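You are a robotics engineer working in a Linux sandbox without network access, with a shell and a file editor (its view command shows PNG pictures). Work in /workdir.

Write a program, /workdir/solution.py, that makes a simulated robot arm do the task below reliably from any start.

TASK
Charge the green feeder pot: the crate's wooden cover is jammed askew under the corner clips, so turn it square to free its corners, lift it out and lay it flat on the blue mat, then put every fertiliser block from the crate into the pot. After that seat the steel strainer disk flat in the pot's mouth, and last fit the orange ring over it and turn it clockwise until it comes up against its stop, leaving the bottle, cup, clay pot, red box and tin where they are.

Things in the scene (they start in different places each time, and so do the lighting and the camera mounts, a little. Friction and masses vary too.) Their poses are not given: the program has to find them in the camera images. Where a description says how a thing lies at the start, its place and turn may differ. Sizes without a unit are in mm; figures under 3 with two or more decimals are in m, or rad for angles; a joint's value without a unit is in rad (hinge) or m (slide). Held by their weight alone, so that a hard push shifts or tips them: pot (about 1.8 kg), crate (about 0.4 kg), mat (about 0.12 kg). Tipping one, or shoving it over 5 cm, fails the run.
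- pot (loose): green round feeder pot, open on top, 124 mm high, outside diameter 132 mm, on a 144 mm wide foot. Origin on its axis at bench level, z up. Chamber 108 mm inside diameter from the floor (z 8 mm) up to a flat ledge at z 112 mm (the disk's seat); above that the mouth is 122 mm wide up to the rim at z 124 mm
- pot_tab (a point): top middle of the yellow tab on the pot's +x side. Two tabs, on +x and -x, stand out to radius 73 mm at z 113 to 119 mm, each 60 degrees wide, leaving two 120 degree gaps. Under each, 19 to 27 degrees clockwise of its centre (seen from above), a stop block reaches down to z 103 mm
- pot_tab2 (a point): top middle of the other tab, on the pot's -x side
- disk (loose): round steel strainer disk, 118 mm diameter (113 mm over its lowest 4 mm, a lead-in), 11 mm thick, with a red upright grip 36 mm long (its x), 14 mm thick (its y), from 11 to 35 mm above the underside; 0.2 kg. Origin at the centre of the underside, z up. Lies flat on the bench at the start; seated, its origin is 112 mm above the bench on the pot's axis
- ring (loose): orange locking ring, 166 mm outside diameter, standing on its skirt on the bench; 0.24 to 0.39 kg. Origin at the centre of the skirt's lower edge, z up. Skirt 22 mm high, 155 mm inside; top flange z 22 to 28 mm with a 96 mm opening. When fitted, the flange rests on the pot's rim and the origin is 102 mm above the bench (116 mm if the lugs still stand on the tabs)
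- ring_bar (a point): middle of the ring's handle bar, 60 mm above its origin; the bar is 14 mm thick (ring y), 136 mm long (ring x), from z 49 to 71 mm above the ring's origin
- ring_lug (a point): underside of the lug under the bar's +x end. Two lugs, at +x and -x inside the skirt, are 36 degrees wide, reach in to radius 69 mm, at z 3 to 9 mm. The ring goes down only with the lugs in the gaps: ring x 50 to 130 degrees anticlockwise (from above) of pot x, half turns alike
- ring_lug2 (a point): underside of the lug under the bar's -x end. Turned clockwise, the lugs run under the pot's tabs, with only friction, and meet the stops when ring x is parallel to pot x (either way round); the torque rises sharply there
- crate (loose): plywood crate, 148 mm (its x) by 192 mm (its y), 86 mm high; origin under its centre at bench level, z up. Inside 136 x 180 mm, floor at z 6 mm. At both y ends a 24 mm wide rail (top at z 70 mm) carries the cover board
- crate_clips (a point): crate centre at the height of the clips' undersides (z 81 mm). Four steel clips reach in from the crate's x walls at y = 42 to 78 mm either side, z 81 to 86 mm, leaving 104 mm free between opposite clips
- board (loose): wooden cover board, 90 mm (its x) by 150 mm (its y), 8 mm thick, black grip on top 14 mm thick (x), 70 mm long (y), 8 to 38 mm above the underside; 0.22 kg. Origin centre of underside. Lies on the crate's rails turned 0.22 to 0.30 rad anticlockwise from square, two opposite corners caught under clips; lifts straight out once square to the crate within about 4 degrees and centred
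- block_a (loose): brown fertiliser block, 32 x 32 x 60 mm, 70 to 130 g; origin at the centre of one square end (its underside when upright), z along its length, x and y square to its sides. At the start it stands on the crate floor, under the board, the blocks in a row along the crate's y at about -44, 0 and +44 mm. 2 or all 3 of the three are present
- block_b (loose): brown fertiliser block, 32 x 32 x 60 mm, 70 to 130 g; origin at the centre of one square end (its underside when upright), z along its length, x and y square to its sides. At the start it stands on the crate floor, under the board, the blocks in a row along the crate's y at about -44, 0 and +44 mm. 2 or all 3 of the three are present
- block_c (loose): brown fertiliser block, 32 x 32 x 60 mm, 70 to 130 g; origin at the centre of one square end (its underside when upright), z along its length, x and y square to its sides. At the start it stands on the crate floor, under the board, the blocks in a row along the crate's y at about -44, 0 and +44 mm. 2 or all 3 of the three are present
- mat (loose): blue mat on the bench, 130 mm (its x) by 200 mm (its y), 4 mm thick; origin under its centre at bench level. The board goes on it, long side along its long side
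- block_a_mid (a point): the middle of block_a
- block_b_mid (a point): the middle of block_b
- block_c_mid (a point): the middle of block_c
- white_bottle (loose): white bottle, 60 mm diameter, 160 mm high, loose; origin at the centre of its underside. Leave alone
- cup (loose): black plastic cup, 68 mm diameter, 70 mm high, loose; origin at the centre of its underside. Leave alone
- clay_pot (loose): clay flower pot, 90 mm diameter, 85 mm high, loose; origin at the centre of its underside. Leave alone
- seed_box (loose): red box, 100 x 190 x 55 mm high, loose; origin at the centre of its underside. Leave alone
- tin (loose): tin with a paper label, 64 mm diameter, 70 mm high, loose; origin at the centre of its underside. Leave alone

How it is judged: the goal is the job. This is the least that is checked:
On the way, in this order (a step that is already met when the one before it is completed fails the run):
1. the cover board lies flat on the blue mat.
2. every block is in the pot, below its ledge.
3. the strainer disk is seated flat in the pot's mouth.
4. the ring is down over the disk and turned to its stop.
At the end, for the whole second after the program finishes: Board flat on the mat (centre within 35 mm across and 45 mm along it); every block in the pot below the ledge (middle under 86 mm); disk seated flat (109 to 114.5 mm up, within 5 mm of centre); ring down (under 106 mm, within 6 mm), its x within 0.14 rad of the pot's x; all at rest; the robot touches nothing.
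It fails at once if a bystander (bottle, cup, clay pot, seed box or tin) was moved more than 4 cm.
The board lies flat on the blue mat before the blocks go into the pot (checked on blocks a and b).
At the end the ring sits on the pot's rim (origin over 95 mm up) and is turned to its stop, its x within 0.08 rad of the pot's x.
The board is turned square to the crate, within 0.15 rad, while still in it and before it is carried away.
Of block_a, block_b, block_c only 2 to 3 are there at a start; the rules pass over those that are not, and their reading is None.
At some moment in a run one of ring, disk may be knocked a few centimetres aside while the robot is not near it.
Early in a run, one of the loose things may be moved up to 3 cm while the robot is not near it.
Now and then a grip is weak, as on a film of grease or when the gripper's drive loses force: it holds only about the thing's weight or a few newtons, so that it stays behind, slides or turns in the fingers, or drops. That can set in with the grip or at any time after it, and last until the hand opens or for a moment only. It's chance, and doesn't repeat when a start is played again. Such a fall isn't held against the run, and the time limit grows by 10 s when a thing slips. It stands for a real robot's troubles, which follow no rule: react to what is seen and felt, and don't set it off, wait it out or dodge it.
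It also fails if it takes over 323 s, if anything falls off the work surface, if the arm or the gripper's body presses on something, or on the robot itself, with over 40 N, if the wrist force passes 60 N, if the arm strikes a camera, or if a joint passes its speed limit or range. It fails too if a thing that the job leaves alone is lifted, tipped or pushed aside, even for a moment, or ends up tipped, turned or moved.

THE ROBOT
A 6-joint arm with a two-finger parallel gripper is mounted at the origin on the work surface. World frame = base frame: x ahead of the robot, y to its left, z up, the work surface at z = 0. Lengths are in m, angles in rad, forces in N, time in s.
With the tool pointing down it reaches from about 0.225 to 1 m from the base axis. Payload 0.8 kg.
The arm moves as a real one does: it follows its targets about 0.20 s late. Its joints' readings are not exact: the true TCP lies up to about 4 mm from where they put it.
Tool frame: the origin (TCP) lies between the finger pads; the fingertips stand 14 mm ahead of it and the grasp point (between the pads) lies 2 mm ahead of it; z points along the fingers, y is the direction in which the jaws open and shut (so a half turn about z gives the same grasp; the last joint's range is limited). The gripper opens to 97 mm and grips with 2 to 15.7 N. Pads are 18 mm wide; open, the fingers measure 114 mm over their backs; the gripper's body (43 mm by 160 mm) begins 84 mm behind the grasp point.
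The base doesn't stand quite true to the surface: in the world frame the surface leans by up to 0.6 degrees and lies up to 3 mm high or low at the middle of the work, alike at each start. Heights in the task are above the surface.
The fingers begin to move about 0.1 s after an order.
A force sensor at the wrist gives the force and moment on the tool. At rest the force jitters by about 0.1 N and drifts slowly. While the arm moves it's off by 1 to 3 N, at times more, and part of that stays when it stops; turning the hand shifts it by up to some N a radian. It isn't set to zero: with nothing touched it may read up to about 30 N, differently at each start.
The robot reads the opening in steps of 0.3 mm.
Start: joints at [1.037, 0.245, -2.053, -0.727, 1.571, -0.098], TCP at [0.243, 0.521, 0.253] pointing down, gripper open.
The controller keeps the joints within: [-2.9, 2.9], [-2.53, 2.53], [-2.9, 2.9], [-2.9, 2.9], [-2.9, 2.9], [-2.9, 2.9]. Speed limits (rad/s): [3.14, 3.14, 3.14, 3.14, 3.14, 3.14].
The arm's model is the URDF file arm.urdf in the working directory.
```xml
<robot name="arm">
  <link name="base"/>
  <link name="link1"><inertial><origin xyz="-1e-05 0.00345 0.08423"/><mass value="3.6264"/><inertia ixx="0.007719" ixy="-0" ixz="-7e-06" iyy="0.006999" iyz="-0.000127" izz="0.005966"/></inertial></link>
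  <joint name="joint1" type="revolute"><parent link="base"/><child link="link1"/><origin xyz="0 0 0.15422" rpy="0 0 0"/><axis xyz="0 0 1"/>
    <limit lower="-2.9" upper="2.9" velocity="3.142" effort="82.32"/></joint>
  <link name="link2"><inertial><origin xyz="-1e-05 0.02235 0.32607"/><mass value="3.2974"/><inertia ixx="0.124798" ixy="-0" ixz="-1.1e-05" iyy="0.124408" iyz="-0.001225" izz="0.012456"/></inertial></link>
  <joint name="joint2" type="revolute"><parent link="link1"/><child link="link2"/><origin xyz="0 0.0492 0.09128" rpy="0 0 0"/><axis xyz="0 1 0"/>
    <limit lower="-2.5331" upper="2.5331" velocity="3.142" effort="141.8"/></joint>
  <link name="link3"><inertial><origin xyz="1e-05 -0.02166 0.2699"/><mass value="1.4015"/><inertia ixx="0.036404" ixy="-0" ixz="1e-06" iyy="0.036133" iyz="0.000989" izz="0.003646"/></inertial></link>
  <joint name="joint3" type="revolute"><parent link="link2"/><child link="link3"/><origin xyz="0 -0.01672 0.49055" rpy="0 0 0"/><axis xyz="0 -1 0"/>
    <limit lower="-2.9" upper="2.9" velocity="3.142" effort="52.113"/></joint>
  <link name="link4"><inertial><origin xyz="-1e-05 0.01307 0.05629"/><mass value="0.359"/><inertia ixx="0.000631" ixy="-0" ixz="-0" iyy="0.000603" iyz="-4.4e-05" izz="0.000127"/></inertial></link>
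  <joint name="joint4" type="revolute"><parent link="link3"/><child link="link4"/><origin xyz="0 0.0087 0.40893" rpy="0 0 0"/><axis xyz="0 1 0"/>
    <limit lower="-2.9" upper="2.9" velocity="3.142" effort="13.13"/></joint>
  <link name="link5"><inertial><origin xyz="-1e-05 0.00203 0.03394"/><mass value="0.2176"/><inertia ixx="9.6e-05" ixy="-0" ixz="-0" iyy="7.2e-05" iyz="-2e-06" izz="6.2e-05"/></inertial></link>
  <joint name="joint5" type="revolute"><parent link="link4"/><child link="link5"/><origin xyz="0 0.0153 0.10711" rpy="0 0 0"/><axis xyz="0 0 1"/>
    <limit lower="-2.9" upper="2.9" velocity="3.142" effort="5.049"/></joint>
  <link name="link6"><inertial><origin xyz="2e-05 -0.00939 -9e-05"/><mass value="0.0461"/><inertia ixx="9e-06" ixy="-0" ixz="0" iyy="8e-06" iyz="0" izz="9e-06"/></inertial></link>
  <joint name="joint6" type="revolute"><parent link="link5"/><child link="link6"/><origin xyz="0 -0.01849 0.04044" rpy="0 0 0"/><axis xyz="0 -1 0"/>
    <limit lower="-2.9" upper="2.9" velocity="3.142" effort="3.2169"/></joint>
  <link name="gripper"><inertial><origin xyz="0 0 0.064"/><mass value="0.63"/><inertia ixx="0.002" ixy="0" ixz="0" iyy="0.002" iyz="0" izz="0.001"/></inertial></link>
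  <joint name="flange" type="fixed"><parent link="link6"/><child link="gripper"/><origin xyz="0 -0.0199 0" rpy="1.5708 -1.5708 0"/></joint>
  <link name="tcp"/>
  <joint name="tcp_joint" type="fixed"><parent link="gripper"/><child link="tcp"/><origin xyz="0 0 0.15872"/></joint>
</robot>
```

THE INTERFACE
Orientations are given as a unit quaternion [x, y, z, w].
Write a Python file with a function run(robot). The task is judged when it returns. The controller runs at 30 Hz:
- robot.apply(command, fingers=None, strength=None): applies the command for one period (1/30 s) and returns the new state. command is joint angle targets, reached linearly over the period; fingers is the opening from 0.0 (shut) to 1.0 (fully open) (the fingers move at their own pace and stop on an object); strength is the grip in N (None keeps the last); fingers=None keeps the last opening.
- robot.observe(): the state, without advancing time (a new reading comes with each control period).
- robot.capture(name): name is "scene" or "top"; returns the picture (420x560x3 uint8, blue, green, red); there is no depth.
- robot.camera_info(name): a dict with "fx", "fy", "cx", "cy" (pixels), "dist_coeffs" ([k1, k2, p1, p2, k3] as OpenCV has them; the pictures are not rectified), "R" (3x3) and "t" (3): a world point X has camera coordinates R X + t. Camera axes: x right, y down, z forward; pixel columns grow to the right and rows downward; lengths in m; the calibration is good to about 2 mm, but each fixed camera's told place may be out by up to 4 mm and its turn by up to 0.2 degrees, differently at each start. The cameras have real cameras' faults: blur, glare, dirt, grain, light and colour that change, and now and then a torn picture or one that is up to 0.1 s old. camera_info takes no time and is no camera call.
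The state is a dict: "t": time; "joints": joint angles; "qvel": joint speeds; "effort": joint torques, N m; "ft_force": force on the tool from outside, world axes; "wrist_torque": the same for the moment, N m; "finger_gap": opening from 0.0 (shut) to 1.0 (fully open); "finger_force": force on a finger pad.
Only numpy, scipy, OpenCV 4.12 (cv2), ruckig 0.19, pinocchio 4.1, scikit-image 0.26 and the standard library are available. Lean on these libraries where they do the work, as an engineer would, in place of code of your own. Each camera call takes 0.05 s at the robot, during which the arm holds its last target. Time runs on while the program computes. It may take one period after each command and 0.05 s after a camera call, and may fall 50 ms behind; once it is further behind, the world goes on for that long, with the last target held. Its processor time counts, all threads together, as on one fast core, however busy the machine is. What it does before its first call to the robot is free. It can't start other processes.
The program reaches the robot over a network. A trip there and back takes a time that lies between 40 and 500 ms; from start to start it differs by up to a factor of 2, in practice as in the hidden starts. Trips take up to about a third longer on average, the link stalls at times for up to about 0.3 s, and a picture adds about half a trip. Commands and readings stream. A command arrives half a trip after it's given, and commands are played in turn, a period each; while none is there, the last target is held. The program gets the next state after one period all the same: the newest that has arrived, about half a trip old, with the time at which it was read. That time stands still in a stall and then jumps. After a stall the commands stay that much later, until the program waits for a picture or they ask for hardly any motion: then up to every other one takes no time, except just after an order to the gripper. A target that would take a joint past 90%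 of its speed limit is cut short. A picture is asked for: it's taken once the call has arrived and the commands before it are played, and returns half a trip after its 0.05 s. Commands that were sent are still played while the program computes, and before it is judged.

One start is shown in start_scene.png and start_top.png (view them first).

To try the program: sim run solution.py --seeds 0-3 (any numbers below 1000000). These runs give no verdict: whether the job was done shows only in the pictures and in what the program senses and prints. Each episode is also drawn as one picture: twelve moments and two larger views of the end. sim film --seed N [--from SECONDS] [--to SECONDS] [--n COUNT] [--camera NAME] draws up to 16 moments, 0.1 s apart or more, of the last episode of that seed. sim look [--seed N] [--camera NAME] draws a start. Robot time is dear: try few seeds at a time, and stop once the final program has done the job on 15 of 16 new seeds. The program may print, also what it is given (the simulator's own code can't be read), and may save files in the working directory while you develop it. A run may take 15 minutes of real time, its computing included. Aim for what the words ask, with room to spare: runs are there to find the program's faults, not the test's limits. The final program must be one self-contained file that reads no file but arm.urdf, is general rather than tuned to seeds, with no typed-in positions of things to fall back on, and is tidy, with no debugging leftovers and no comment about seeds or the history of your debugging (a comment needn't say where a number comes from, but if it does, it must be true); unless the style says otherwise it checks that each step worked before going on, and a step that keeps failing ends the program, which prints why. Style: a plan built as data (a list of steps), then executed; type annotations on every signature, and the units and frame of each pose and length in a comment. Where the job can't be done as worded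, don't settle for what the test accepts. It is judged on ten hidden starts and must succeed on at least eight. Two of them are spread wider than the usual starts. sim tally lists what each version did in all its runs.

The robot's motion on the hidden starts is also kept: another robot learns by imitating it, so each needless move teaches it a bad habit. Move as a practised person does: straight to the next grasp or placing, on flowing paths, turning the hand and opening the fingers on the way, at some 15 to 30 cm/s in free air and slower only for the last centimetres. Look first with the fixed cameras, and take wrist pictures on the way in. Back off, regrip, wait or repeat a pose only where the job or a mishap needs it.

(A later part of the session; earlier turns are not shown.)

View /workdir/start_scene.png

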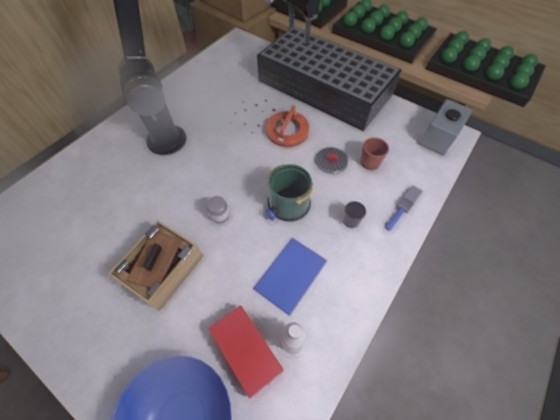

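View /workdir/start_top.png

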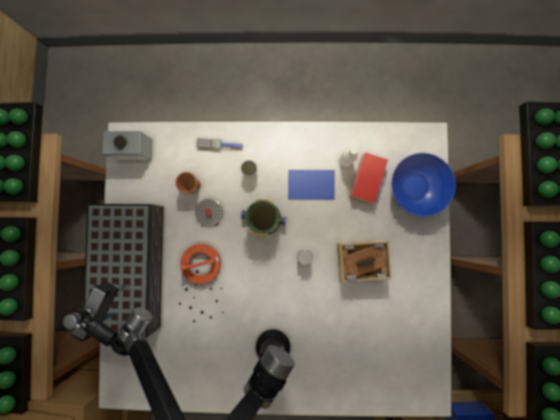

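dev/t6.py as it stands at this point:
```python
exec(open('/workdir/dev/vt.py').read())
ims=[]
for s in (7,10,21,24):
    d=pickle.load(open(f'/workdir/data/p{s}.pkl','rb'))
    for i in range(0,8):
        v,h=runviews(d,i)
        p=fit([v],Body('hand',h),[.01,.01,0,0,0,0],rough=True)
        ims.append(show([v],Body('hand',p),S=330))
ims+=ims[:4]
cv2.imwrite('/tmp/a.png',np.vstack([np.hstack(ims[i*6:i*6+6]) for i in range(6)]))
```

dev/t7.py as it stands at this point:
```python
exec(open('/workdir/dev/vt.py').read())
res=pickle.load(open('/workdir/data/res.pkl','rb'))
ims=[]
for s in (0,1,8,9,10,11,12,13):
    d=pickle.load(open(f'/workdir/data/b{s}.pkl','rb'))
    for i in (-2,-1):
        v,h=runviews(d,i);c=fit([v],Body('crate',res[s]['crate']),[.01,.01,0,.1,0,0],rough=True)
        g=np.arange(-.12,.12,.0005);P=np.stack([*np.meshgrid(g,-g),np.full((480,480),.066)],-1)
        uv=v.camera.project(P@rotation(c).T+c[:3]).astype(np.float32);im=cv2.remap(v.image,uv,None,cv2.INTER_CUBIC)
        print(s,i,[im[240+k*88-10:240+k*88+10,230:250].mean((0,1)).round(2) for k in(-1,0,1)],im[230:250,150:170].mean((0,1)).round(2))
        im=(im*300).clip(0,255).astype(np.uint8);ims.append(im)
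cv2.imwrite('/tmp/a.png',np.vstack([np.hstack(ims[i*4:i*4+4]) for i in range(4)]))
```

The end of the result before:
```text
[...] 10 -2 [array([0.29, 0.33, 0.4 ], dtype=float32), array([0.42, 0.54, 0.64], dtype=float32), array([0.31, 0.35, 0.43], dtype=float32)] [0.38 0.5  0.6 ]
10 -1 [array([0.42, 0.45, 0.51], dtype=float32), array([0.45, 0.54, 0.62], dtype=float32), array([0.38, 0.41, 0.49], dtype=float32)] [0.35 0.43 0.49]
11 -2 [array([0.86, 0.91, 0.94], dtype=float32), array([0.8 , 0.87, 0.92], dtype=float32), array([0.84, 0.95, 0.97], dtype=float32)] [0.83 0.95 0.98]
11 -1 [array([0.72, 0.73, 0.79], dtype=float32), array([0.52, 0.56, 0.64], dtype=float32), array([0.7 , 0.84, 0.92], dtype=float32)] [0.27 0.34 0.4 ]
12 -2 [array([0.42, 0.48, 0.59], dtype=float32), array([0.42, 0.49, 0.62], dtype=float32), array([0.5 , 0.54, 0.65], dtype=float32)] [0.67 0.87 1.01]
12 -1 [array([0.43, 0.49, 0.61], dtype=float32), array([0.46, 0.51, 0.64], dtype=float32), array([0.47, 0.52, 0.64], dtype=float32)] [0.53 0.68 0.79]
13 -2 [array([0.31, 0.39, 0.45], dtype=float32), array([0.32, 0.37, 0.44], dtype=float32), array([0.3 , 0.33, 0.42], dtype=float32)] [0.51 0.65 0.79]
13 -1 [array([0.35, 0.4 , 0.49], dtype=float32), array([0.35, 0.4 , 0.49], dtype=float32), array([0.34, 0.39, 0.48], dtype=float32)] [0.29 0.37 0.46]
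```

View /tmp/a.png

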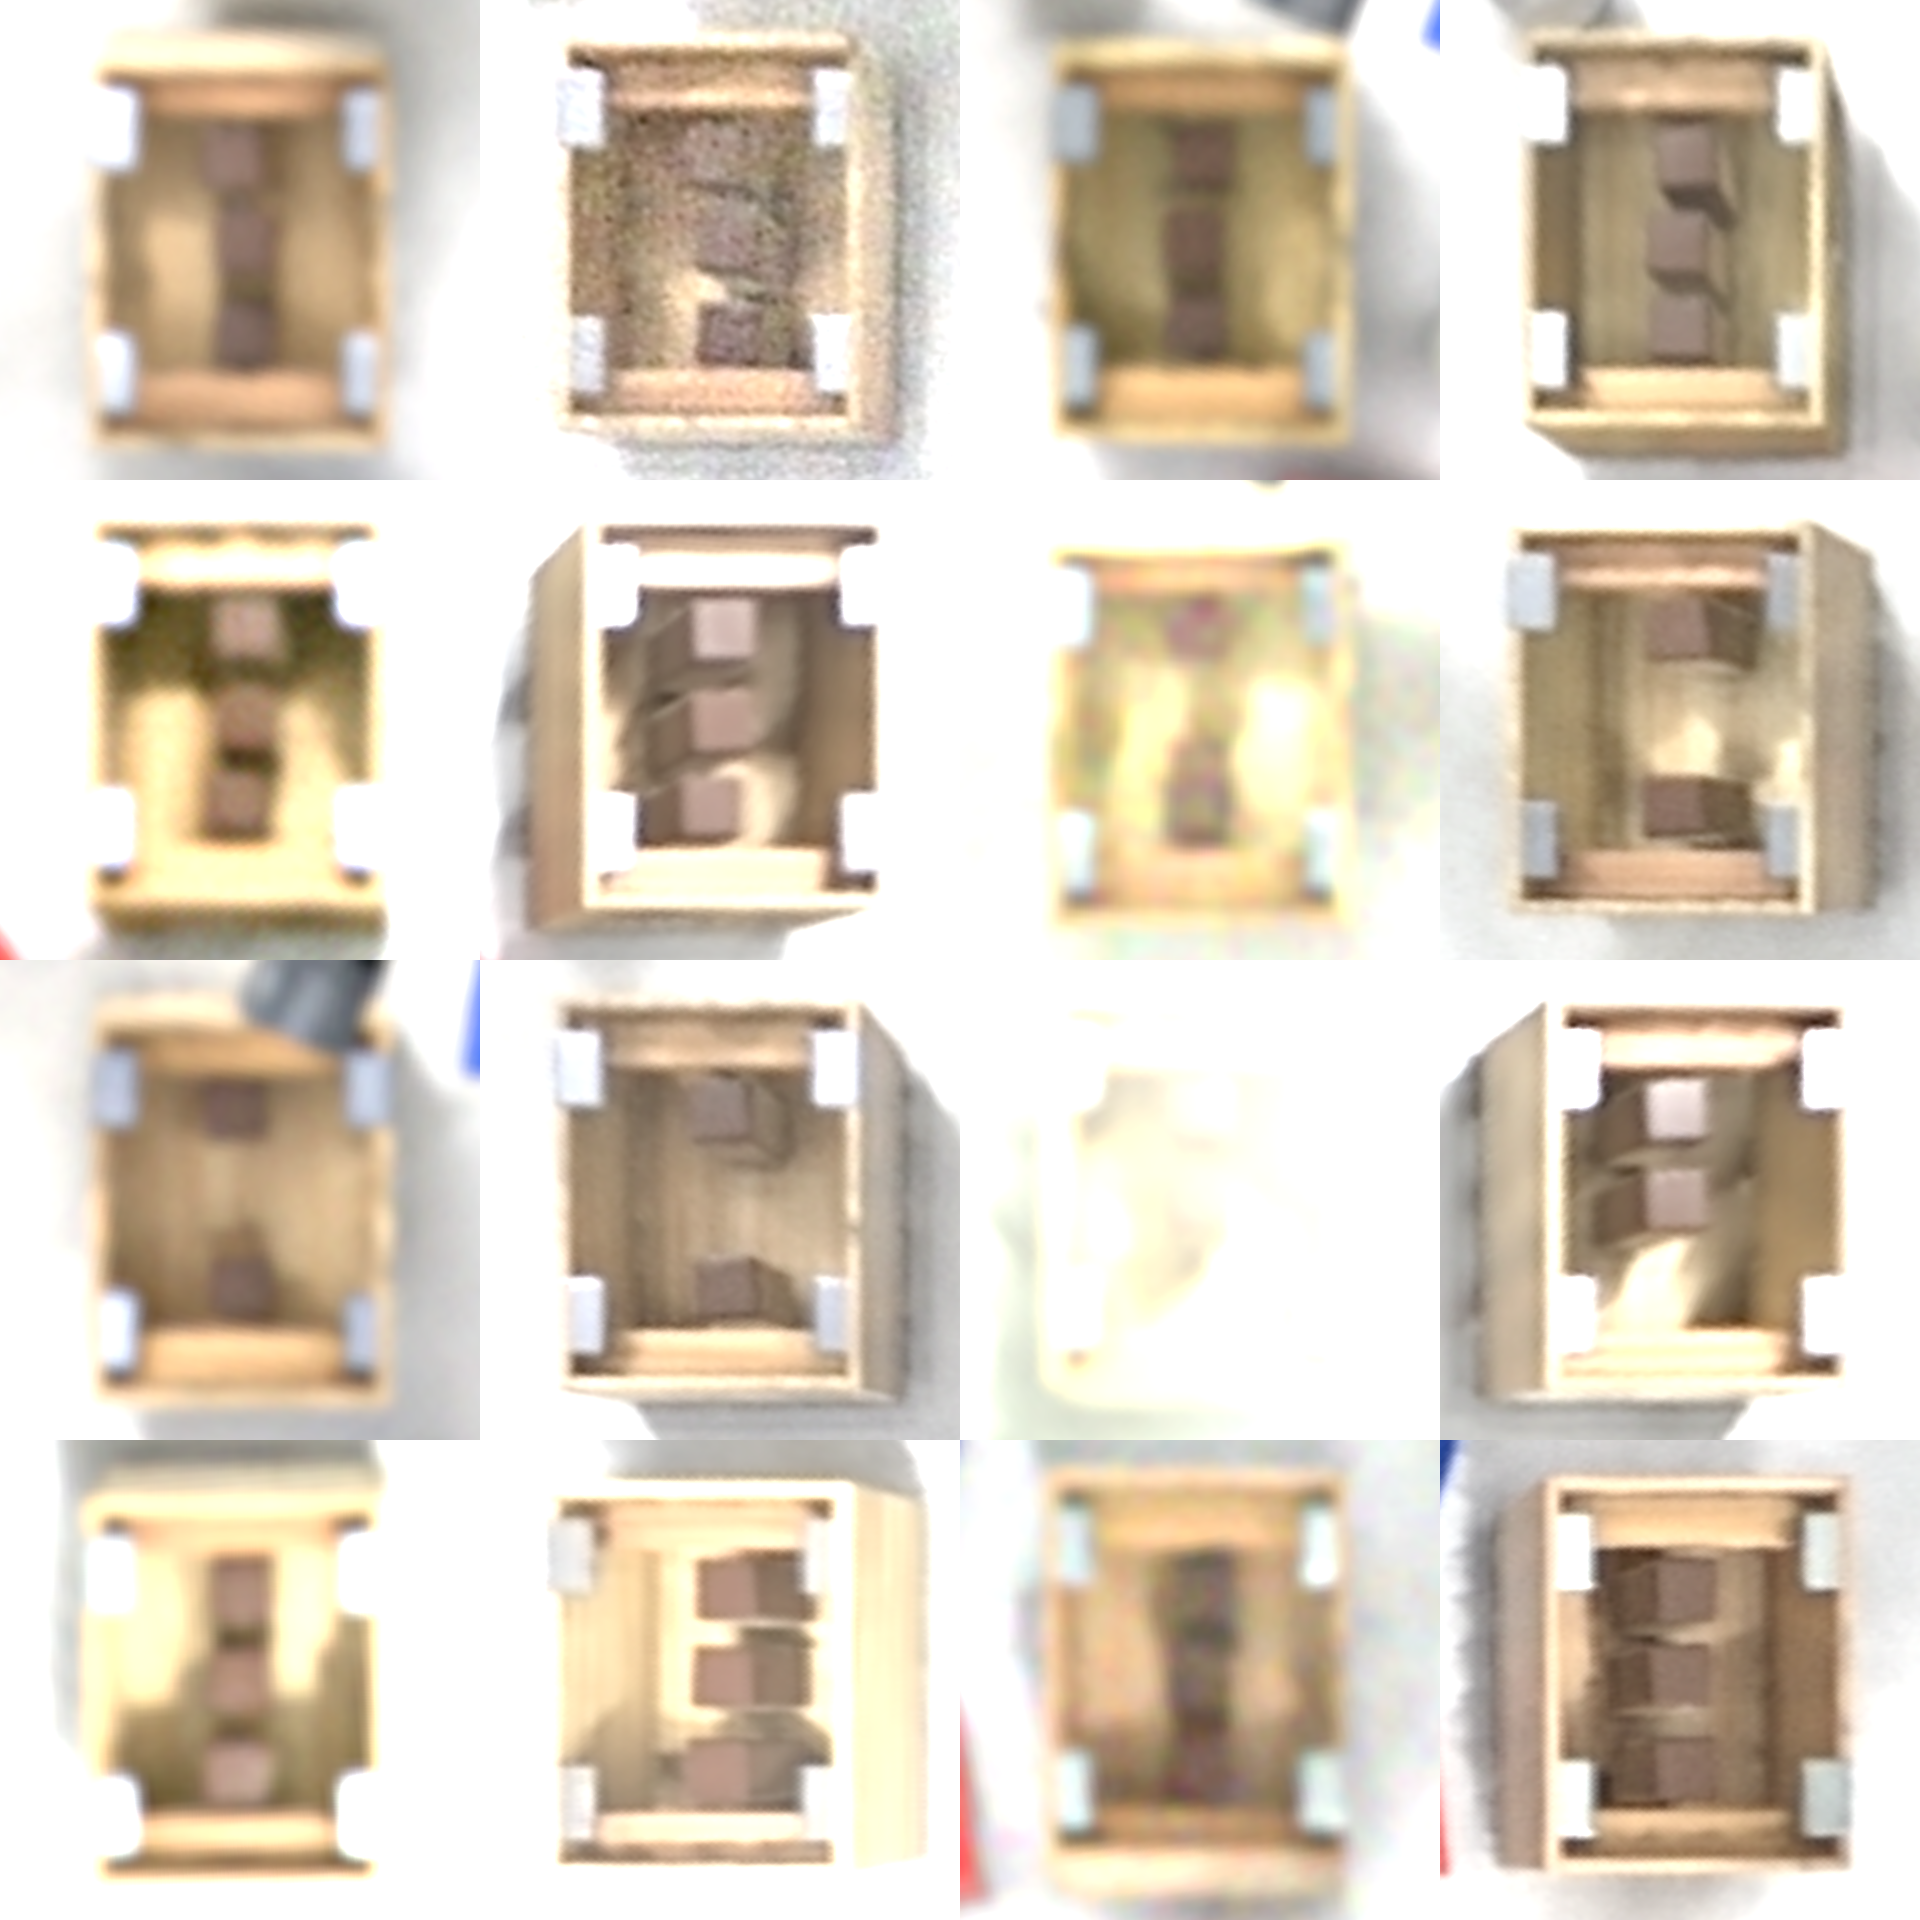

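```bash
cd /workdir; cat > dev/t8.py <<'E'
exec(open('/workdir/dev/vt.py').read())
res=pickle.load(open('/workdir/data/res.pkl','rb'))
for s in (0,1,8,9,10,11,12,13):
    d=pickle.load(open(f'/workdir/data/b{s}.pkl','rb'))
    for i in (-2,-1):
        v,h=runviews(d,i);c=fit([v],Body('crate',res[s]['crate']),[.01,.01,0,.1,0,0],rough=True)
        def col(xs,ys):
            P=np.stack([*np.meshgrid(xs,ys),np.full((len(ys),len(xs)),.066)],-1)
            uv=v.camera.project(P@rotation(c).T+c[:3]).astype(np.float32);return cv2.remap(v.image,uv,None,cv2.INTER_LINEAR).mean((0,1))
        g=np.linspace(-.009,.009,7)
        hue=lambda c:np.arctan2(c[2]-c[1],c[1]-c[0])
        ref=col(np.r_[g*.6-.04,g*.6+.04],np.linspace(-.035,.035,15))
        print(s,i,'ref %.2f'%hue(ref),tint(ref).round(2),[('%.2f'%(hue(col(g,g+y))-hue(ref)),tint(col(g,g+y)).round(2)) .__repr__().replace('array','').replace(', dtype=float32','') for y in(.044,0,-.044)])
d=pickle.load(open(f'/workdir/data/b11.pkl','rb'))
L=d['log'];t=np.array([l[2]['t'] for l in L]);P=np.array([hand_pose(l[2]['joints'],0) for l in L]);g=lambda k:np.array([l[2][k] for l in L])
plot([('pos',t,P[:,:3]),('v',t,np.linalg.norm(np.diff(P[:,:3],axis=0,prepend=P[:1,:3]),axis=1)*30),('F',t,g('ft_force')-g('ft_force')[0]),('T',t,g('wrist_torque')-g('wrist_torque')[0]),('gap',t,np.c_[g('finger_gap')*20,g('finger_force')])],'/tmp/a.png')
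E
python dev/t8.py
```

View /tmp/a.png

```text
0 -2 ref 0.67 [ 0.14  0.14 -0.09] ["('0.47', ([ 0.14,  0.05, -0.12]))", "('0.46', ([ 0.15,  0.06, -0.12]))", "('0.47', ([ 0.13,  0.05, -0.13]))"]
0 -1 ref 0.75 [ 0.1   0.09 -0.11] ["('0.25', ([ 0.1 ,  0.05, -0.1 ]))", "('0.49', ([ 0.11,  0.03, -0.1 ]))", "('0.49', ([ 0.12,  0.03, -0.11]))"]
1 -2 ref 0.43 [ 0.1   0.18 -0.1 ] ["('0.56', ([ 0.15,  0.08, -0.14]))", "('0.53', ([ 0.15,  0.08, -0.14]))", "('0.57', ([ 0.13,  0.07, -0.13]))"]
1 -1 ref 0.46 [ 0.08  0.12 -0.1 ] ["('0.56', ([ 0.1 ,  0.05, -0.11]))", "('0.57', ([ 0.1 ,  0.05, -0.11]))", "('0.58', ([ 0.1 ,  0.05, -0.11]))"]
8 -2 ref 0.55 [ 0.14  0.18 -0.08] ["('0.44', ([ 0.15,  0.08, -0.1 ]))", "('0.37', ([ 0.2 ,  0.12, -0.11]))", "('0.39', ([ 0.18,  0.11, -0.11]))"]
8 -1 ref 0.77 [ 0.11  0.09 -0.12] ["('0.51', ([ 0.09,  0.02, -0.07]))", "('0.40', ([ 0.14,  0.05, -0.09]))", "('0.37', ([ 0.13,  0.05, -0.09]))"]
9 -2 ref 0.24 [ 0.05  0.15 -0.04] ["('0.90', ([ 0.16,  0.06, -0.09]))", "('0.19', ([ 0.1 ,  0.17, -0.07]))", "('0.42', ([ 0.1,  0.1, -0.1]))"]
9 -1 ref 0.53 [ 0.09  0.13 -0.11] ["('0.52', ([ 0.14,  0.06, -0.11]))", "('0.03', ([ 0.1 ,  0.12, -0.06]))", "('0.53', ([ 0.15,  0.07, -0.12]))"]
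10 -2 ref 0.67 [ 0.14  0.14 -0.09] ["('0.43', ([ 0.14,  0.06, -0.13]))", "('-0.00', ([ 0.13,  0.13, -0.09]))", "('0.43', ([ 0.14,  0.06, -0.13]))"]
10 -1 ref 0.69 [ 0.1   0.1  -0.11] ["('0.45', ([ 0.09,  0.03, -0.11]))", "('0.01', ([ 0.11,  0.1 , -0.09]))", "('0.37', ([ 0.12,  0.05, -0.12]))"]
11 -2 ref 0.21 [ 0.02  0.07 -0.02] ["('0.31', ([ 0.03,  0.04, -0.02]))", "('0.33', ([ 0.04,  0.05, -0.03]))", "('-0.03', ([ 0.02,  0.07, -0.02]))"]
11 -1 ref 0.67 [ 0.12  0.12 -0.13] ["('0.66', ([ 0.06,  0.01, -0.05]))", "('0.46', ([ 0.1 ,  0.04, -0.09]))", "('-0.15', ([ 0.08,  0.11, -0.04]))"]
12 -2 ref 0.53 [ 0.11  0.16 -0.06] ["('0.53', ([ 0.16,  0.07, -0.1 ]))", "('0.53', ([ 0.18,  0.08, -0.1 ]))", "('0.59', ([ 0.14,  0.06, -0.09]))"]
12 -1 ref 0.65 [ 0.11  0.12 -0.08] ["('0.42', ([ 0.17,  0.07, -0.1 ]))", "('0.46', ([ 0.17,  0.07, -0.09]))", "('0.48', ([ 0.16,  0.06, -0.09]))"]
13 -2 ref 0.75 [ 0.15  0.13 -0.08] ["('0.09', ([ 0.11,  0.08, -0.12]))", "('0.10', ([ 0.12,  0.08, -0.13]))", "('0.46', ([ 0.18,  0.05, -0.13]))"]
13 -1 ref 0.83 [ 0.15  0.11 -0.13] ["('0.23', ([ 0.14,  0.06, -0.12]))", "('0.21', ([ 0.14,  0.07, -0.12]))", "('0.24', ([ 0.15,  0.06, -0.12]))"]
```

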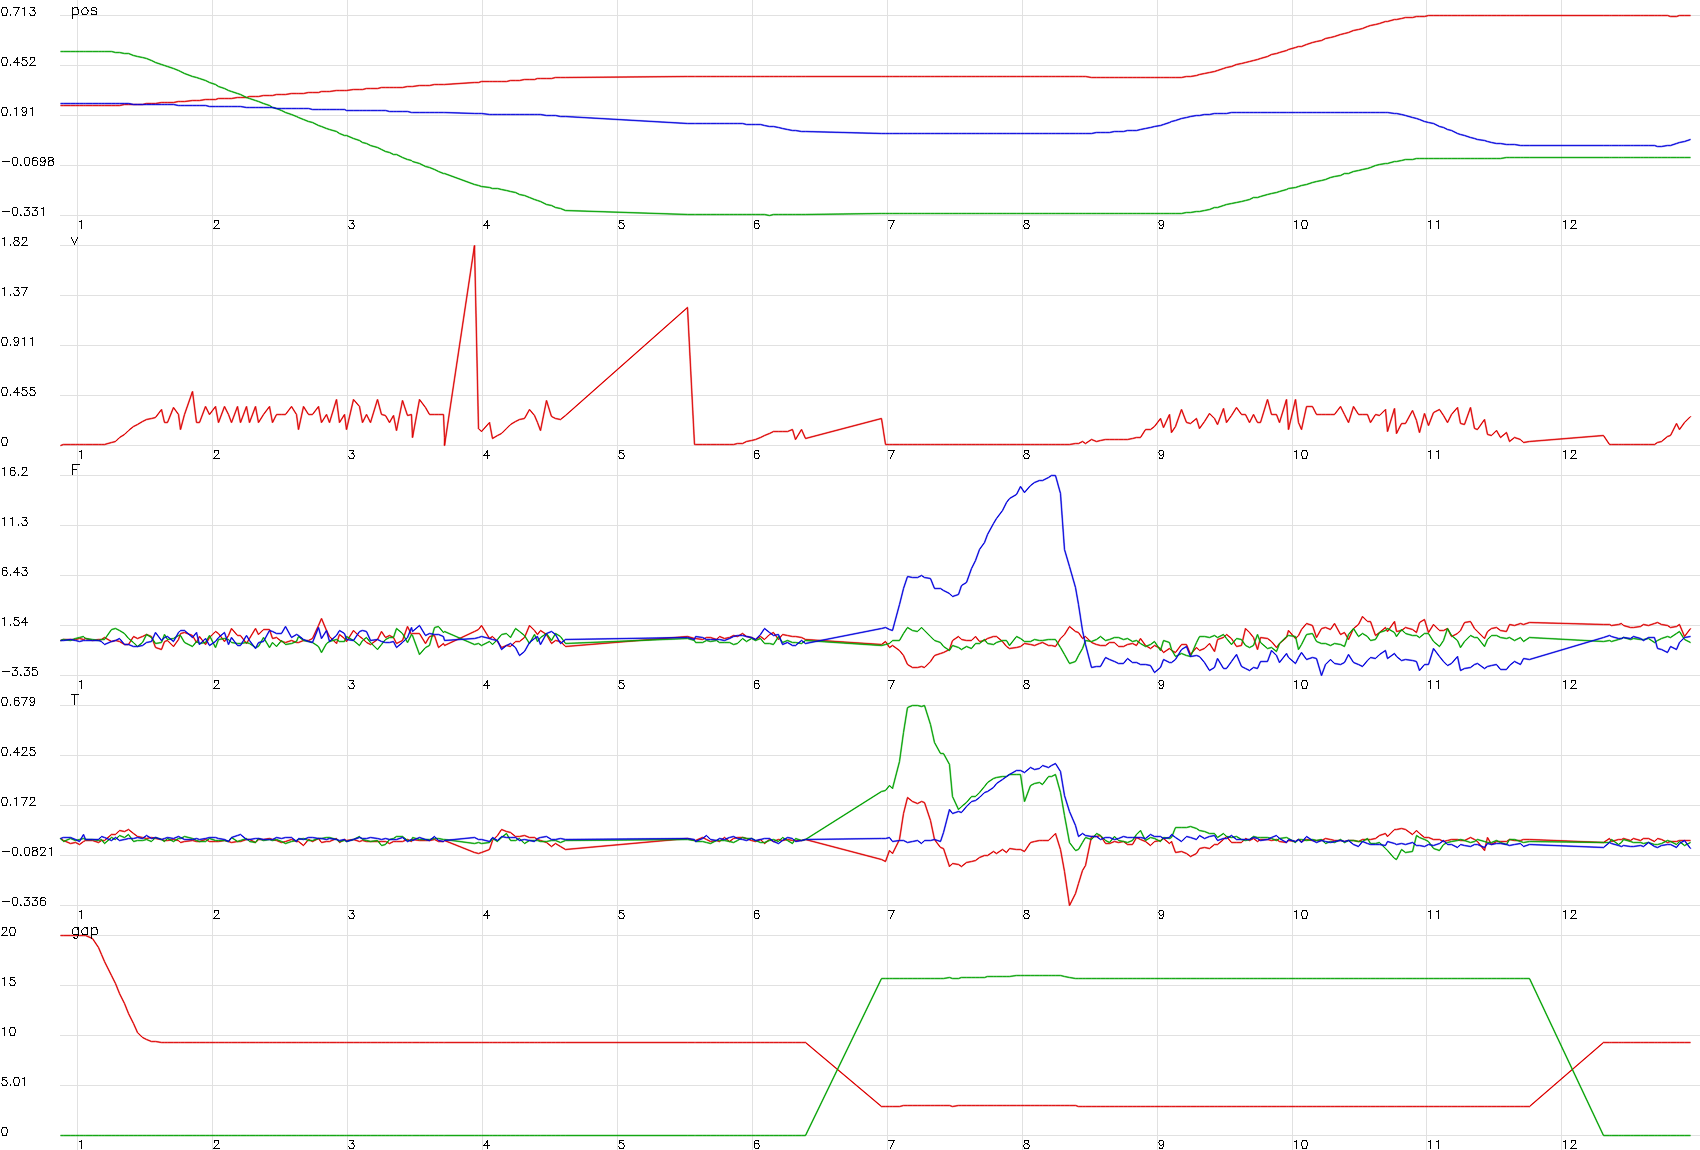

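```bash
cd /workdir; cat > dev/t9.py <<'E'
exec(open('/workdir/dev/vt.py').read())
d=pickle.load(open(f'/workdir/data/{sys.argv[1]}.pkl','rb'));L=d['log'];a,b=float(sys.argv[2]),float(sys.argv[3]);w0=None
for q,f,o in L[::int(sys.argv[4]) if len(sys.argv)>4 else 1]:
    if a<o['t']<b:
        w=np.r_[o['ft_force'],o['wrist_torque']]
        if w0 is None:w0=w
        c=hand_pose(q,0);p=hand_pose(o['joints'],0)
        print('%.2f'%o['t'],(c[:4]*1e3).round(1),(p*1e3).round(1),(w-w0)[:3].round(1),(w-w0)[3:].round(2),'%.1f %.1f'%(o['finger_gap']*97,o['finger_force']))
E
python dev/t9.py b11 6.3 8.8 2;python dev/t9.py b0 5.7 8.2 2
```

```text
6.37 [ 392.8 -324.7   95.7 1243.7] [ 393.1 -329.3  105.5 1237.5   -2.5   -2.4] [0. 0. 0.] [0. 0. 0.] 45.0 0.0
6.96 [ 392.8 -324.7   95.7 1243.7] [ 393.  -325.4   96.5 1243.2   -1.6   -0.8] [-0.6 -0.2  1.2] [-0.1   0.25  0.01] 13.9 15.7
7.02 [ 392.8 -324.7   95.7 1243.7] [ 393.1 -325.3   96.5 1243.4   -1.7   -0.9] [-0.9  0.   1. ] [-0.05  0.28  0.02] 13.9 15.7
7.09 [ 392.8 -324.7   95.7 1242.9] [ 393.1 -325.3   96.4 1243.5   -1.9   -1. ] [-1.2  0.3  3.4] [ 0.01  0.4  -0.  ] 13.9 15.7
7.15 [ 392.7 -324.7   95.7 1237.5] [ 393.2 -325.4   96.3 1243.6   -2.1   -1.1] [-2.6  1.6  6.2] [ 0.22  0.68 -0.01] 14.2 15.7
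7.22 [ 392.4 -324.8   95.8 1222.8] [ 393.2 -325.4   96.3 1243.6   -2.1   -1.1] [-2.9  1.2  6.1] [ 0.19  0.69 -0.  ] 14.2 15.7
7.28 [ 391.9 -324.8   95.9 1196.7] [ 393.2 -325.4   96.3 1243.6   -2.1   -1. ] [-2.9  1.3  6.1] [ 0.19  0.69 -0.  ] 14.2 15.7
7.35 [ 391.3 -324.8   96.  1161.5] [ 393.2 -325.4   96.4 1243.6   -2.2   -1.2] [-1.7  0.4  5.1] [0.01 0.5  0.  ] 14.2 15.7
7.42 [ 390.5 -324.9   96.2 1121.6] [ 393.2 -325.3   96.4 1242.2   -2.3   -1.3] [-1.5 -0.3  4.8] [-0.04  0.44  0.04] 14.2 15.7
7.48 [ 389.8 -324.9   96.4 1081. ] [ 393.2 -325.3   96.4 1233.8   -2.3   -1.6] [-0.3 -0.2  4.3] [-0.11  0.23  0.14] 13.9 15.7
7.55 [ 389.1 -325.    96.5 1042.8] [ 393.2 -325.3   96.4 1216.3   -2.3   -1.6] [-0.1 -0.5  5.3] [-0.13  0.18  0.14] 14.2 15.7
7.62 [ 388.5 -325.    96.6 1011.7] [ 393.1 -325.2   96.3 1188.8   -2.5   -1.8] [-0.3 -0.5  7. ] [-0.11  0.23  0.2 ] 14.2 15.8
7.68 [ 388.1 -325.1   96.7  991.3] [ 393.  -325.1   96.3 1162.1   -2.8   -2. ] [-0.3 -0.   8.8] [-0.08  0.25  0.22] 14.2 15.8
7.74 [ 387.9 -325.1   96.7  981.8] [ 392.9 -325.    96.3 1132.5   -3.    -2.2] [-0.   0.  10.4] [-0.07  0.29  0.25] 14.2 15.8
7.81 [ 387.9 -325.1   96.8  979.3] [ 392.7 -324.8   96.3 1097.8   -3.4   -2.5] [ 0.1  0.1 11.9] [-0.06  0.32  0.29] 14.2 15.9
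7.88 [ 387.9 -325.1   96.8  979.1] [ 392.6 -324.7   96.3 1061.7   -3.7   -2.8] [-0.8  0.3 13.5] [-0.06  0.33  0.32] 14.2 15.9
7.96 [ 387.9 -325.1   96.9  979.1] [ 392.5 -324.6   96.3 1033.    -3.9   -3.1] [-1.   0.7 14.3] [-0.04  0.34  0.35] 14.2 15.9
8.02 [ 387.9 -325.1   97.5  979.1] [ 392.5 -324.6   96.3 1017.    -3.9   -3.3] [-0.5  0.3 14.5] [-0.05  0.2   0.34] 14.2 15.9
8.09 [ 387.9 -325.1   98.6  979.1] [ 392.5 -324.5   96.3 1004.6   -4.    -3.3] [-0.7  0.4 15.4] [-0.01  0.29  0.36] 14.2 16.0
8.15 [ 387.9 -325.1  100.4  979.1] [ 392.5 -324.5   96.3  999.1   -4.1   -3.3] [-0.4  0.3 15.6] [0.   0.29 0.38] 14.2 16.0
8.22 [ 387.9 -325.1  102.6  979.1] [ 392.5 -324.5   96.3  995.6   -4.1   -3.3] [-0.7  0.4 16.1] [0.02 0.32 0.38] 14.2 16.0
8.28 [ 387.9 -325.1  105.   979.1] [ 392.4 -324.5   96.3  993.6   -4.    -3.3] [-0.1 -0.4 14.4] [-0.04  0.24  0.35] 14.2 16.0
8.35 [ 387.9 -325.1  107.3  979.1] [ 392.2 -324.2   96.4  990.6   -3.2   -2.5] [ 1.1 -2.   7.2] [-0.33 -0.01  0.15] 14.2 15.8
8.42 [ 387.9 -325.1  109.7  979.1] [ 391.4 -323.4   96.4  989.    -0.3    0.1] [ 0.5 -1.2  3.5] [-0.22 -0.05  0.02] 13.9 15.7
8.47 [ 387.9 -325.1  112.4  979.1] [ 390.4 -322.3   96.4  988.4    3.1    3.4] [ 0.2  0.3 -0.4] [-0.12  0.02  0.02] 13.9 15.6
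8.55 [ 387.9 -325.1  116.9  979.1] [ 388.5 -320.9   97.8  986.8    7.3    7.2] [-0.7  0.4 -2.5] [0.02 0.04 0.02] 13.9 15.6
8.62 [ 387.9 -325.1  125.1  979.1] [ 387.8 -321.3  100.6  985.1    6.5    6.5] [-0.7  0.3 -1.7] [-0.01  0.    0.01] 13.9 15.6
8.68 [ 387.9 -325.1  137.7  979.1] [ 387.2 -321.7  103.7  983.4    5.7    5.7] [-0.5  0.6 -2.1] [-0.    0.02  0.  ] 13.9 15.6
8.75 [ 387.9 -325.   154.   979.2] [ 386.5 -321.8  106.8  982.     5.6    5.6] [-0.8  0.4 -2.3] [-0.   -0.    0.02] 13.9 15.6
5.73 [ 541.5 -343.6   95.8 2061.5] [ 543.  -345.5  125.  2061.9   -4.6   -6. ] [0. 0. 0.] [0. 0. 0.] 45.0 0.0
5.80 [ 541.5 -343.6   94.6 2061.5] [ 543.1 -345.5  116.6 2061.9   -3.6   -4.7] [-0.5  0.4 -1.2] [0.01 0.01 0.01] 45.0 0.0
5.86 [ 541.5 -343.6   94.4 2061.5] [ 542.5 -345.1  109.3 2061.9   -1.8   -2.4] [-0.6  0.2 -1.5] [ 0.02 -0.    0.  ] 45.0 0.0
5.93 [ 541.5 -343.6   94.4 2061.5] [ 541.8 -344.5  101.9 2061.9   -0.1   -0.1] [-0.2  0.9 -1.3] [0.02 0.02 0.  ] 45.0 0.0
6.00 [ 541.5 -343.6   94.4 2061.5] [ 541.5 -344.3   98.  2061.9    0.5    0.7] [-0.3  1.1 -1.3] [ 0.03  0.02 -0.01] 45.0 0.0
6.44 [ 541.5 -343.6   94.4 2061.5] [ 541.5 -344.4   95.  2061.1   -1.2   -0.7] [-0.7  0.8 -0.2] [-0.02  0.07 -0.01] 13.9 15.7
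6.50 [ 541.5 -343.6   94.4 2061.4] [ 541.5 -344.4   95.  2061.    -1.2   -0.8] [-0.8  1.1  0.2] [0.02 0.15 0.01] 13.9 15.7
6.57 [ 541.5 -343.6   94.4 2058.9] [ 541.5 -344.4   95.  2060.9   -1.2   -0.8] [-1.6  1.4  1. ] [0.13 0.28 0.02] 13.9 15.7
6.64 [ 541.5 -343.7   94.4 2049.5] [ 541.5 -344.4   95.  2060.8   -1.3   -0.8] [-1.5  1.5  1.5] [0.13 0.28 0.01] 13.9 15.7
6.71 [ 541.4 -343.9   94.5 2029.6] [ 541.5 -344.4   95.  2060.6   -1.3   -0.8] [-2.   1.9  2.1] [0.17 0.34 0.02] 13.9 15.7
6.78 [ 541.3 -344.1   94.7 1999.1] [ 541.5 -344.5   95.  2059.3   -1.3   -0.9] [-1.5  1.2  2.1] [0.07 0.25 0.07] 13.9 15.7
6.84 [ 541.1 -344.4   94.8 1961.7] [ 541.6 -344.5   95.  2054.    -1.6   -1. ] [-1.1  0.6  1.8] [-0.04  0.18  0.1 ] 13.9 15.7
6.90 [ 541.  -344.7   95.  1922.8] [ 541.6 -344.6   95.  2044.1   -1.6   -1.1] [-1.2  0.4  2.9] [-0.08  0.17  0.1 ] 13.9 15.7
6.97 [ 540.8 -345.    95.2 1888.2] [ 541.6 -344.6   95.  2022.6   -1.6   -1.1] [-0.8  0.6  2.4] [-0.08  0.18  0.1 ] 13.9 15.7
7.04 [ 540.7 -345.2   95.3 1862.7] [ 541.6 -344.6   95.  1996.3   -1.6   -1.1] [-0.5  0.4  2.3] [-0.1   0.15  0.11] 13.9 15.7
7.11 [ 540.6 -345.3   95.3 1848.3] [ 541.6 -344.6   95.  1966.2   -1.7   -1. ] [-0.5  1.2  2.4] [-0.11  0.17  0.11] 13.9 15.7
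7.17 [ 540.6 -345.3   95.4 1843. ] [ 541.6 -344.6   95.  1934.7   -1.7   -1. ] [-0.2  1.2  2.3] [-0.11  0.17  0.11] 13.9 15.7
7.24 [ 540.6 -345.3   95.4 1842.2] [ 541.6 -344.6   95.  1905.7   -1.7   -1. ] [0.6 1.3 1.7] [-0.12  0.16  0.1 ] 13.9 15.7
7.31 [ 540.6 -345.3   95.4 1842.2] [ 541.6 -344.6   95.  1882.4   -1.7   -1. ] [0.6 0.9 2.2] [-0.13  0.19  0.1 ] 13.9 15.7
7.36 [ 540.6 -345.3   95.7 1842.2] [ 541.6 -344.6   95.  1869.5   -1.7   -1. ] [0.6 0.9 2.3] [-0.14  0.18  0.11] 13.9 15.7
7.44 [ 540.6 -345.3   96.6 1842.2] [ 541.6 -344.6   95.  1856.1   -1.7   -1. ] [0.4 1.1 2.1] [-0.14  0.18  0.12] 13.9 15.7
7.51 [ 540.6 -345.3   98.1 1842.2] [ 541.6 -344.6   95.  1850.6   -1.7   -0.9] [1.1 1.1 2.5] [-0.19  0.1   0.11] 13.9 15.7
7.58 [ 540.6 -345.3  100.1 1842.2] [ 541.5 -344.6   95.  1847.8   -1.5   -0.6] [1.5 0.9 4.1] [-0.23  0.05  0.16] 13.9 15.7
7.64 [ 540.6 -345.3  102.4 1842.2] [ 541.5 -344.5   95.  1846.4   -1.3   -0.4] [1.9 0.6 5.4] [-0.29 -0.03  0.17] 13.9 15.8
7.71 [ 540.6 -345.3  104.8 1842.2] [ 541.5 -344.5   95.  1845.6   -1.    -0.1] [2.6 0.  7.3] [-0.42 -0.18  0.17] 13.9 15.7
7.78 [ 540.6 -345.3  107.1 1842.2] [ 541.2 -344.3   95.  1844.4    0.1    1.3] [ 3.1 -0.   5.9] [-0.48 -0.3   0.08] 13.9 15.7
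7.83 [ 540.6 -345.3  109.5 1842.2] [ 540.3 -343.6   95.  1843.5    2.9    4.8] [1.8 1.1 1.2] [-0.34 -0.24  0.01] 13.9 15.7
7.90 [ 540.6 -345.3  112.9 1842.2] [ 539.5 -342.7   95.5 1843.5    6.6    8. ] [ 1.1  2.  -2.4] [-0.07 -0.14 -0.01] 13.9 15.7
7.97 [ 540.6 -345.3  119.1 1842.2] [ 539.  -342.4   97.7 1843.3    8.1    9.4] [ 0.4  1.6 -3.7] [ 0.02 -0.03 -0.  ] 13.9 15.7
8.04 [ 540.6 -345.3  129.7 1842.2] [ 538.7 -342.7  100.9 1842.6    7.2    8.2] [ 0.8  2.  -3.7] [ 0.02 -0.06 -0.01] 13.9 15.7
8.11 [ 540.6 -345.3  144.7 1842.2] [ 538.4 -342.8  104.4 1842.1    6.7    7.5] [ 0.9  1.7 -3.4] [ 0.01 -0.05  0.  ] 13.9 15.7
8.18 [ 540.8 -345.   162.1 1842. ] [ 537.7 -342.6  108.7 1841.7    7.1    8. ] [ 0.5  2.  -3.7] [ 0.01 -0.07 -0.01] 13.9 15.7
```

```bash
cd /workdir; cat > dev/t10.py <<'E'
exec(open('/workdir/dev/vt.py').read())
d=pickle.load(open(f'/workdir/data/{sys.argv[1]}.pkl','rb'));L=d['log'];a,b=float(sys.argv[2]),float(sys.argv[3]);q0=None
for q,f,o in L[::2]:
    if a<o['t']<b:
        if q0 is None:q0=q;e0=o['effort']
        print('%.2f'%o['t'],((q-q0)*1e3).round(1)[:5],((o['joints']-q0)*1e3).round(1)[:5],(o['effort']-e0).round(2)[:5],o['ft_force'][2].round(1))
E
python dev/t10.py b11 5.4 8.8;  python dev/t9.py b11 5.4 6.4 2
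```

```text
5.57 [0. 0. 0. 0. 0.] [ 0.  -0.7  0.3  0.6 -0. ] [0. 0. 0. 0. 0.] -3.7
5.63 [ 0.1  2.9 -0.8 -3.8  0. ] [ 0.  -0.6  0.5  0.6 -0. ] [-0.    0.02  0.08 -0.01  0.02] -3.5
5.69 [  0.5  10.9  -3.  -13.9   0. ] [-0.  -0.6  0.5  0.6  0. ] [0.   0.03 0.13 0.01 0.05] -3.7
5.76 [  1.2  25.2  -6.7 -31.9   0. ] [-0.  -0.5  0.5  0.6 -0. ] [-0.02  0.3   0.06 -0.05  0.03] -3.8
5.83 [  2.1  44.9 -11.4 -56.3   0. ] [-0.   0.   0.5 -0.5 -0. ] [ 0.09  1.33 -0.35  0.01  0.02] -3.6
5.89 [  3.2  67.4 -16.1 -83.5   0. ] [-0.   1.5  0.5 -2.8 -0. ] [ 0.4   2.96 -1.22 -0.07  0.03] -3.3
5.96 [   4.2   89.4  -20.2 -109.6    0. ] [-0.   5.8  0.5 -9.2  0. ] [ 1.03  5.15 -3.18 -0.08  0.  ] -3.4
6.03 [   5.   107.5  -23.2 -130.8    0. ] [ -0.   14.7   0.5 -21.1   0. ] [ 2.11  6.34 -6.42 -0.11  0.02] -3.7
6.09 [   5.6  119.5  -25.  -144.5    0. ] [ -0.   28.6  -0.2 -38.7   0. ] [ 3.58  6.05 -8.65  0.03  0.01] -2.6
6.16 [   5.8  125.2  -25.8 -150.9    0. ] [ -0.   46.8  -4.4 -60.    0. ] [ 4.82  3.62 -7.63 -0.09  0.03] -3.3
6.22 [   5.9  126.6  -26.  -152.6    0. ] [ -0.   66.9  -9.  -82.9   0. ] [ 5.87  0.8  -7.44 -0.07  0.02] -4.2
6.30 [   5.9  126.7  -26.  -152.7    0. ] [  -0.    88.7  -13.3 -107.2   -0. ] [ 6.86 -2.54 -7.62 -0.07  0.03] -4.3
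6.37 [   5.9  126.7  -26.  -152.7    0. ] [  -0.   104.6  -16.5 -124.6   -0. ] [ 8.73 -4.87 -7.91 -0.    0.03] -3.8
6.96 [   5.9  126.7  -26.  -152.7    0. ] [   5.4  125.7  -25.2 -152.6   -0.5] [ 9.79  0.57 -8.6  -0.06  0.12] -2.6
7.02 [   5.9  126.7  -26.  -152.7    0. ] [   5.6  125.7  -25.3 -152.8   -0.5] [ 9.77  1.07 -8.72  0.05  0.18] -2.8
7.09 [   5.9  126.7  -26.  -152.7    0. ] [   5.7  126.   -25.2 -153.3   -0.6] [ 9.76 -0.28 -8.92  0.27  0.19] -0.3
7.15 [   5.7  126.6  -26.2 -152.8   -0. ] [   5.8  126.1  -25.3 -153.6   -0.7] [ 9.83  0.78 -9.04  0.27  0.2 ] 2.4
7.22 [   5.3  126.3  -26.7 -152.9   -0. ] [   5.8  126.1  -25.3 -153.6   -0.7] [ 9.87  0.81 -9.04  0.28  0.22] 2.4
7.28 [   4.5  125.7  -27.5 -153.2   -0. ] [   5.8  126.2  -25.3 -153.6   -0.7] [ 9.85  0.77 -9.06  0.31  0.21] 2.4
7.35 [   3.5  124.8  -28.6 -153.5   -0. ] [   5.8  126.2  -25.4 -154.1   -0.7] [ 9.74  0.62 -8.84  0.5   0.22] 1.3
7.42 [   2.4  123.9  -29.9 -153.9   -0. ] [   5.8  126.2  -25.5 -154.2   -0.7] [ 9.41  0.25 -9.02  0.48  0.22] 1.1
7.48 [   1.3  123.   -31.2 -154.2   -0. ] [   5.8  126.2  -25.5 -154.5   -0.5] [ 8.77 -0.39 -9.41  0.63  0.25] 0.5
7.55 [   0.2  122.1  -32.5 -154.6   -0. ] [   5.8  126.2  -25.7 -154.7   -0.5] [ 7.62 -1.6  -9.85  0.79  0.25] 1.6
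7.62 [  -0.7  121.4  -33.5 -154.9   -0. ] [   5.8  126.1  -26.3 -155.4   -0.5] [  6.25  -3.37 -10.15   0.99   0.26] 3.2
7.68 [  -1.3  120.9  -34.1 -155.    -0. ] [   5.8  126.1  -26.8 -156.3   -0.5] [  5.12  -4.91 -10.44   1.18   0.28] 5.1
7.74 [  -1.6  120.7  -34.4 -155.1   -0. ] [   5.8  126.   -27.3 -157.1   -0.5] [  3.96  -6.46 -10.76   1.38   0.26] 6.6
7.81 [  -1.6  120.7  -34.5 -155.2   -0. ] [   5.8  126.   -28.  -158.2   -0.5] [  2.79  -8.14 -11.14   1.61   0.25] 8.1
7.88 [  -1.6  120.6  -34.5 -155.1   -0. ] [   5.8  126.   -28.6 -159.2   -0.5] [  1.76  -9.62 -11.51   1.81   0.26] 9.7
7.96 [  -1.6  120.2  -34.5 -154.7   -0. ] [   5.8  125.9  -29.1 -160.    -0.5] [  1.16 -10.57 -11.8    1.98   0.24] 10.5
8.02 [  -1.6  118.8  -34.3 -153.    -0. ] [   5.8  126.   -29.3 -160.4   -0.4] [  0.92 -10.95 -11.94   2.04   0.26] 10.7
8.09 [  -1.6  115.6  -33.8 -149.4   -0. ] [   5.8  125.9  -29.5 -160.6   -0.4] [  0.83 -11.21 -12.     2.11   0.26] 11.6
8.15 [  -1.6  110.8  -33.2 -144.    -0. ] [   5.8  125.9  -29.6 -160.8   -0.4] [  0.83 -11.64 -12.07   2.13   0.27] 11.8
8.22 [  -1.6  104.9  -32.3 -137.2   -0. ] [   5.8  125.9  -29.6 -160.8   -0.5] [  0.81 -13.24 -12.06   2.3    0.27] 12.4
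8.28 [  -1.6   98.7  -31.4 -130.1   -0. ] [   5.8  125.9  -29.7 -160.7   -0.4] [  0.81 -15.65 -11.91   2.84   0.29] 10.6
8.35 [  -1.6   92.5  -30.4 -122.9   -0. ] [   5.8  125.1  -30.  -159.1   -0.5] [  0.8  -19.07 -11.23   3.07   0.28] 3.5
8.42 [  -1.6   86.2  -29.4 -115.7   -0. ] [   5.8  123.2  -30.5 -153.9   -0.3] [  0.81 -21.24 -10.19   2.42   0.28] -0.3
8.47 [  -1.6   79.2  -28.2 -107.4   -0. ] [   5.8  120.8  -31.7 -147.8   -0.3] [ -0.67 -24.48  -8.72   1.78   0.3 ] -4.2
8.55 [ -1.6  67.4 -26.1 -93.5  -0. ] [   5.   113.8  -34.  -137.5   -0.1] [ -0.33 -25.4   -6.75   1.26   0.29] -6.3
8.62 [ -1.6  46.3 -21.9 -68.2  -0. ] [   3.5  106.1  -34.1 -131.    -0.2] [ -0.1  -23.93  -6.02   1.46   0.3 ] -5.5
8.68 [ -1.6  14.3 -14.6 -28.8  -0. ] [   2.1   97.8  -34.1 -123.8   -0.2] [ -0.02 -23.31  -4.56   1.41   0.32] -5.8
8.75 [ -1.5 -25.7  -3.6  22.1  -0. ] [   0.8   89.3  -34.1 -115.5   -0.2] [  0.05 -24.76  -2.56   1.48   0.33] -6.1
5.57 [ 391.1 -327.3  145.5 1236.1] [ 391.2 -327.4  145.9 1236.2   -0.3   -0.3] [0. 0. 0.] [0. 0. 0.] 45.0 0.0
5.63 [ 391.2 -327.2  144.3 1236.3] [ 391.3 -327.4  145.9 1236.1   -0.4   -0.4] [-0.1 -0.2  0.2] [ 0.01 -0.    0.01] 45.0 0.0
5.69 [ 391.3 -327.   141.  1236.8] [ 391.3 -327.4  145.9 1236.1   -0.3   -0.3] [ 0.1 -0.1  0. ] [-0.   -0.02  0.  ] 45.0 0.0
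5.76 [ 391.5 -326.8  135.2 1237.7] [ 391.3 -327.4  145.9 1236.1   -0.3   -0.3] [ 0.2 -0.3 -0. ] [-0.    0.    0.01] 45.0 0.0
5.83 [ 391.8 -326.3  127.3 1238.9] [ 391.4 -327.6  145.8 1236.1   -0.7   -0.7] [ 0.1 -0.2  0.2] [-0.01 -0.01  0.01] 45.0 0.0
5.89 [ 392.1 -325.9  118.5 1240.2] [ 391.6 -327.8  145.4 1236.1   -1.3   -1.2] [ 0.2 -0.3  0.4] [0.02 0.   0.01] 45.0 0.0
5.96 [ 392.3 -325.5  109.9 1241.5] [ 392.2 -328.4  144.1 1236.1   -2.8   -2.7] [ 0.1 -0.1  0.3] [ 0.01  0.01 -0.  ] 45.0 0.0
6.03 [ 392.6 -325.1  103.  1242.6] [ 393.2 -329.4  141.4 1236.1   -5.    -4.8] [-0.1 -0.1  0. ] [-0.01  0.   -0.  ] 45.0 0.0
6.09 [ 392.7 -324.9   98.4 1243.3] [ 394.3 -330.6  136.6 1236.6   -7.1   -6.8] [-0.1 -0.3  1.1] [-0.01 -0.01  0.01] 45.0 0.0
6.16 [ 392.8 -324.8   96.3 1243.6] [ 394.2 -330.4  129.2 1236.9   -6.4   -6.1] [ 0.6 -0.4  0.4] [-0.    0.   -0.01] 45.0 0.0
6.22 [ 392.8 -324.7   95.7 1243.7] [ 393.8 -330.   120.8 1237.1   -5.    -4.8] [ 0.4 -0.2 -0.5] [ 0.    0.01 -0.  ] 45.0 0.0
6.30 [ 392.8 -324.7   95.7 1243.7] [ 393.5 -329.7  112.  1237.4   -3.7   -3.6] [ 0.2 -0.3 -0.6] [-0.   -0.01  0.01] 45.0 0.0
6.37 [ 392.8 -324.7   95.7 1243.7] [ 393.1 -329.3  105.5 1237.5   -2.5   -2.4] [ 0.  -0.3 -0.1] [-0. -0. -0.] 45.0 0.0
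```

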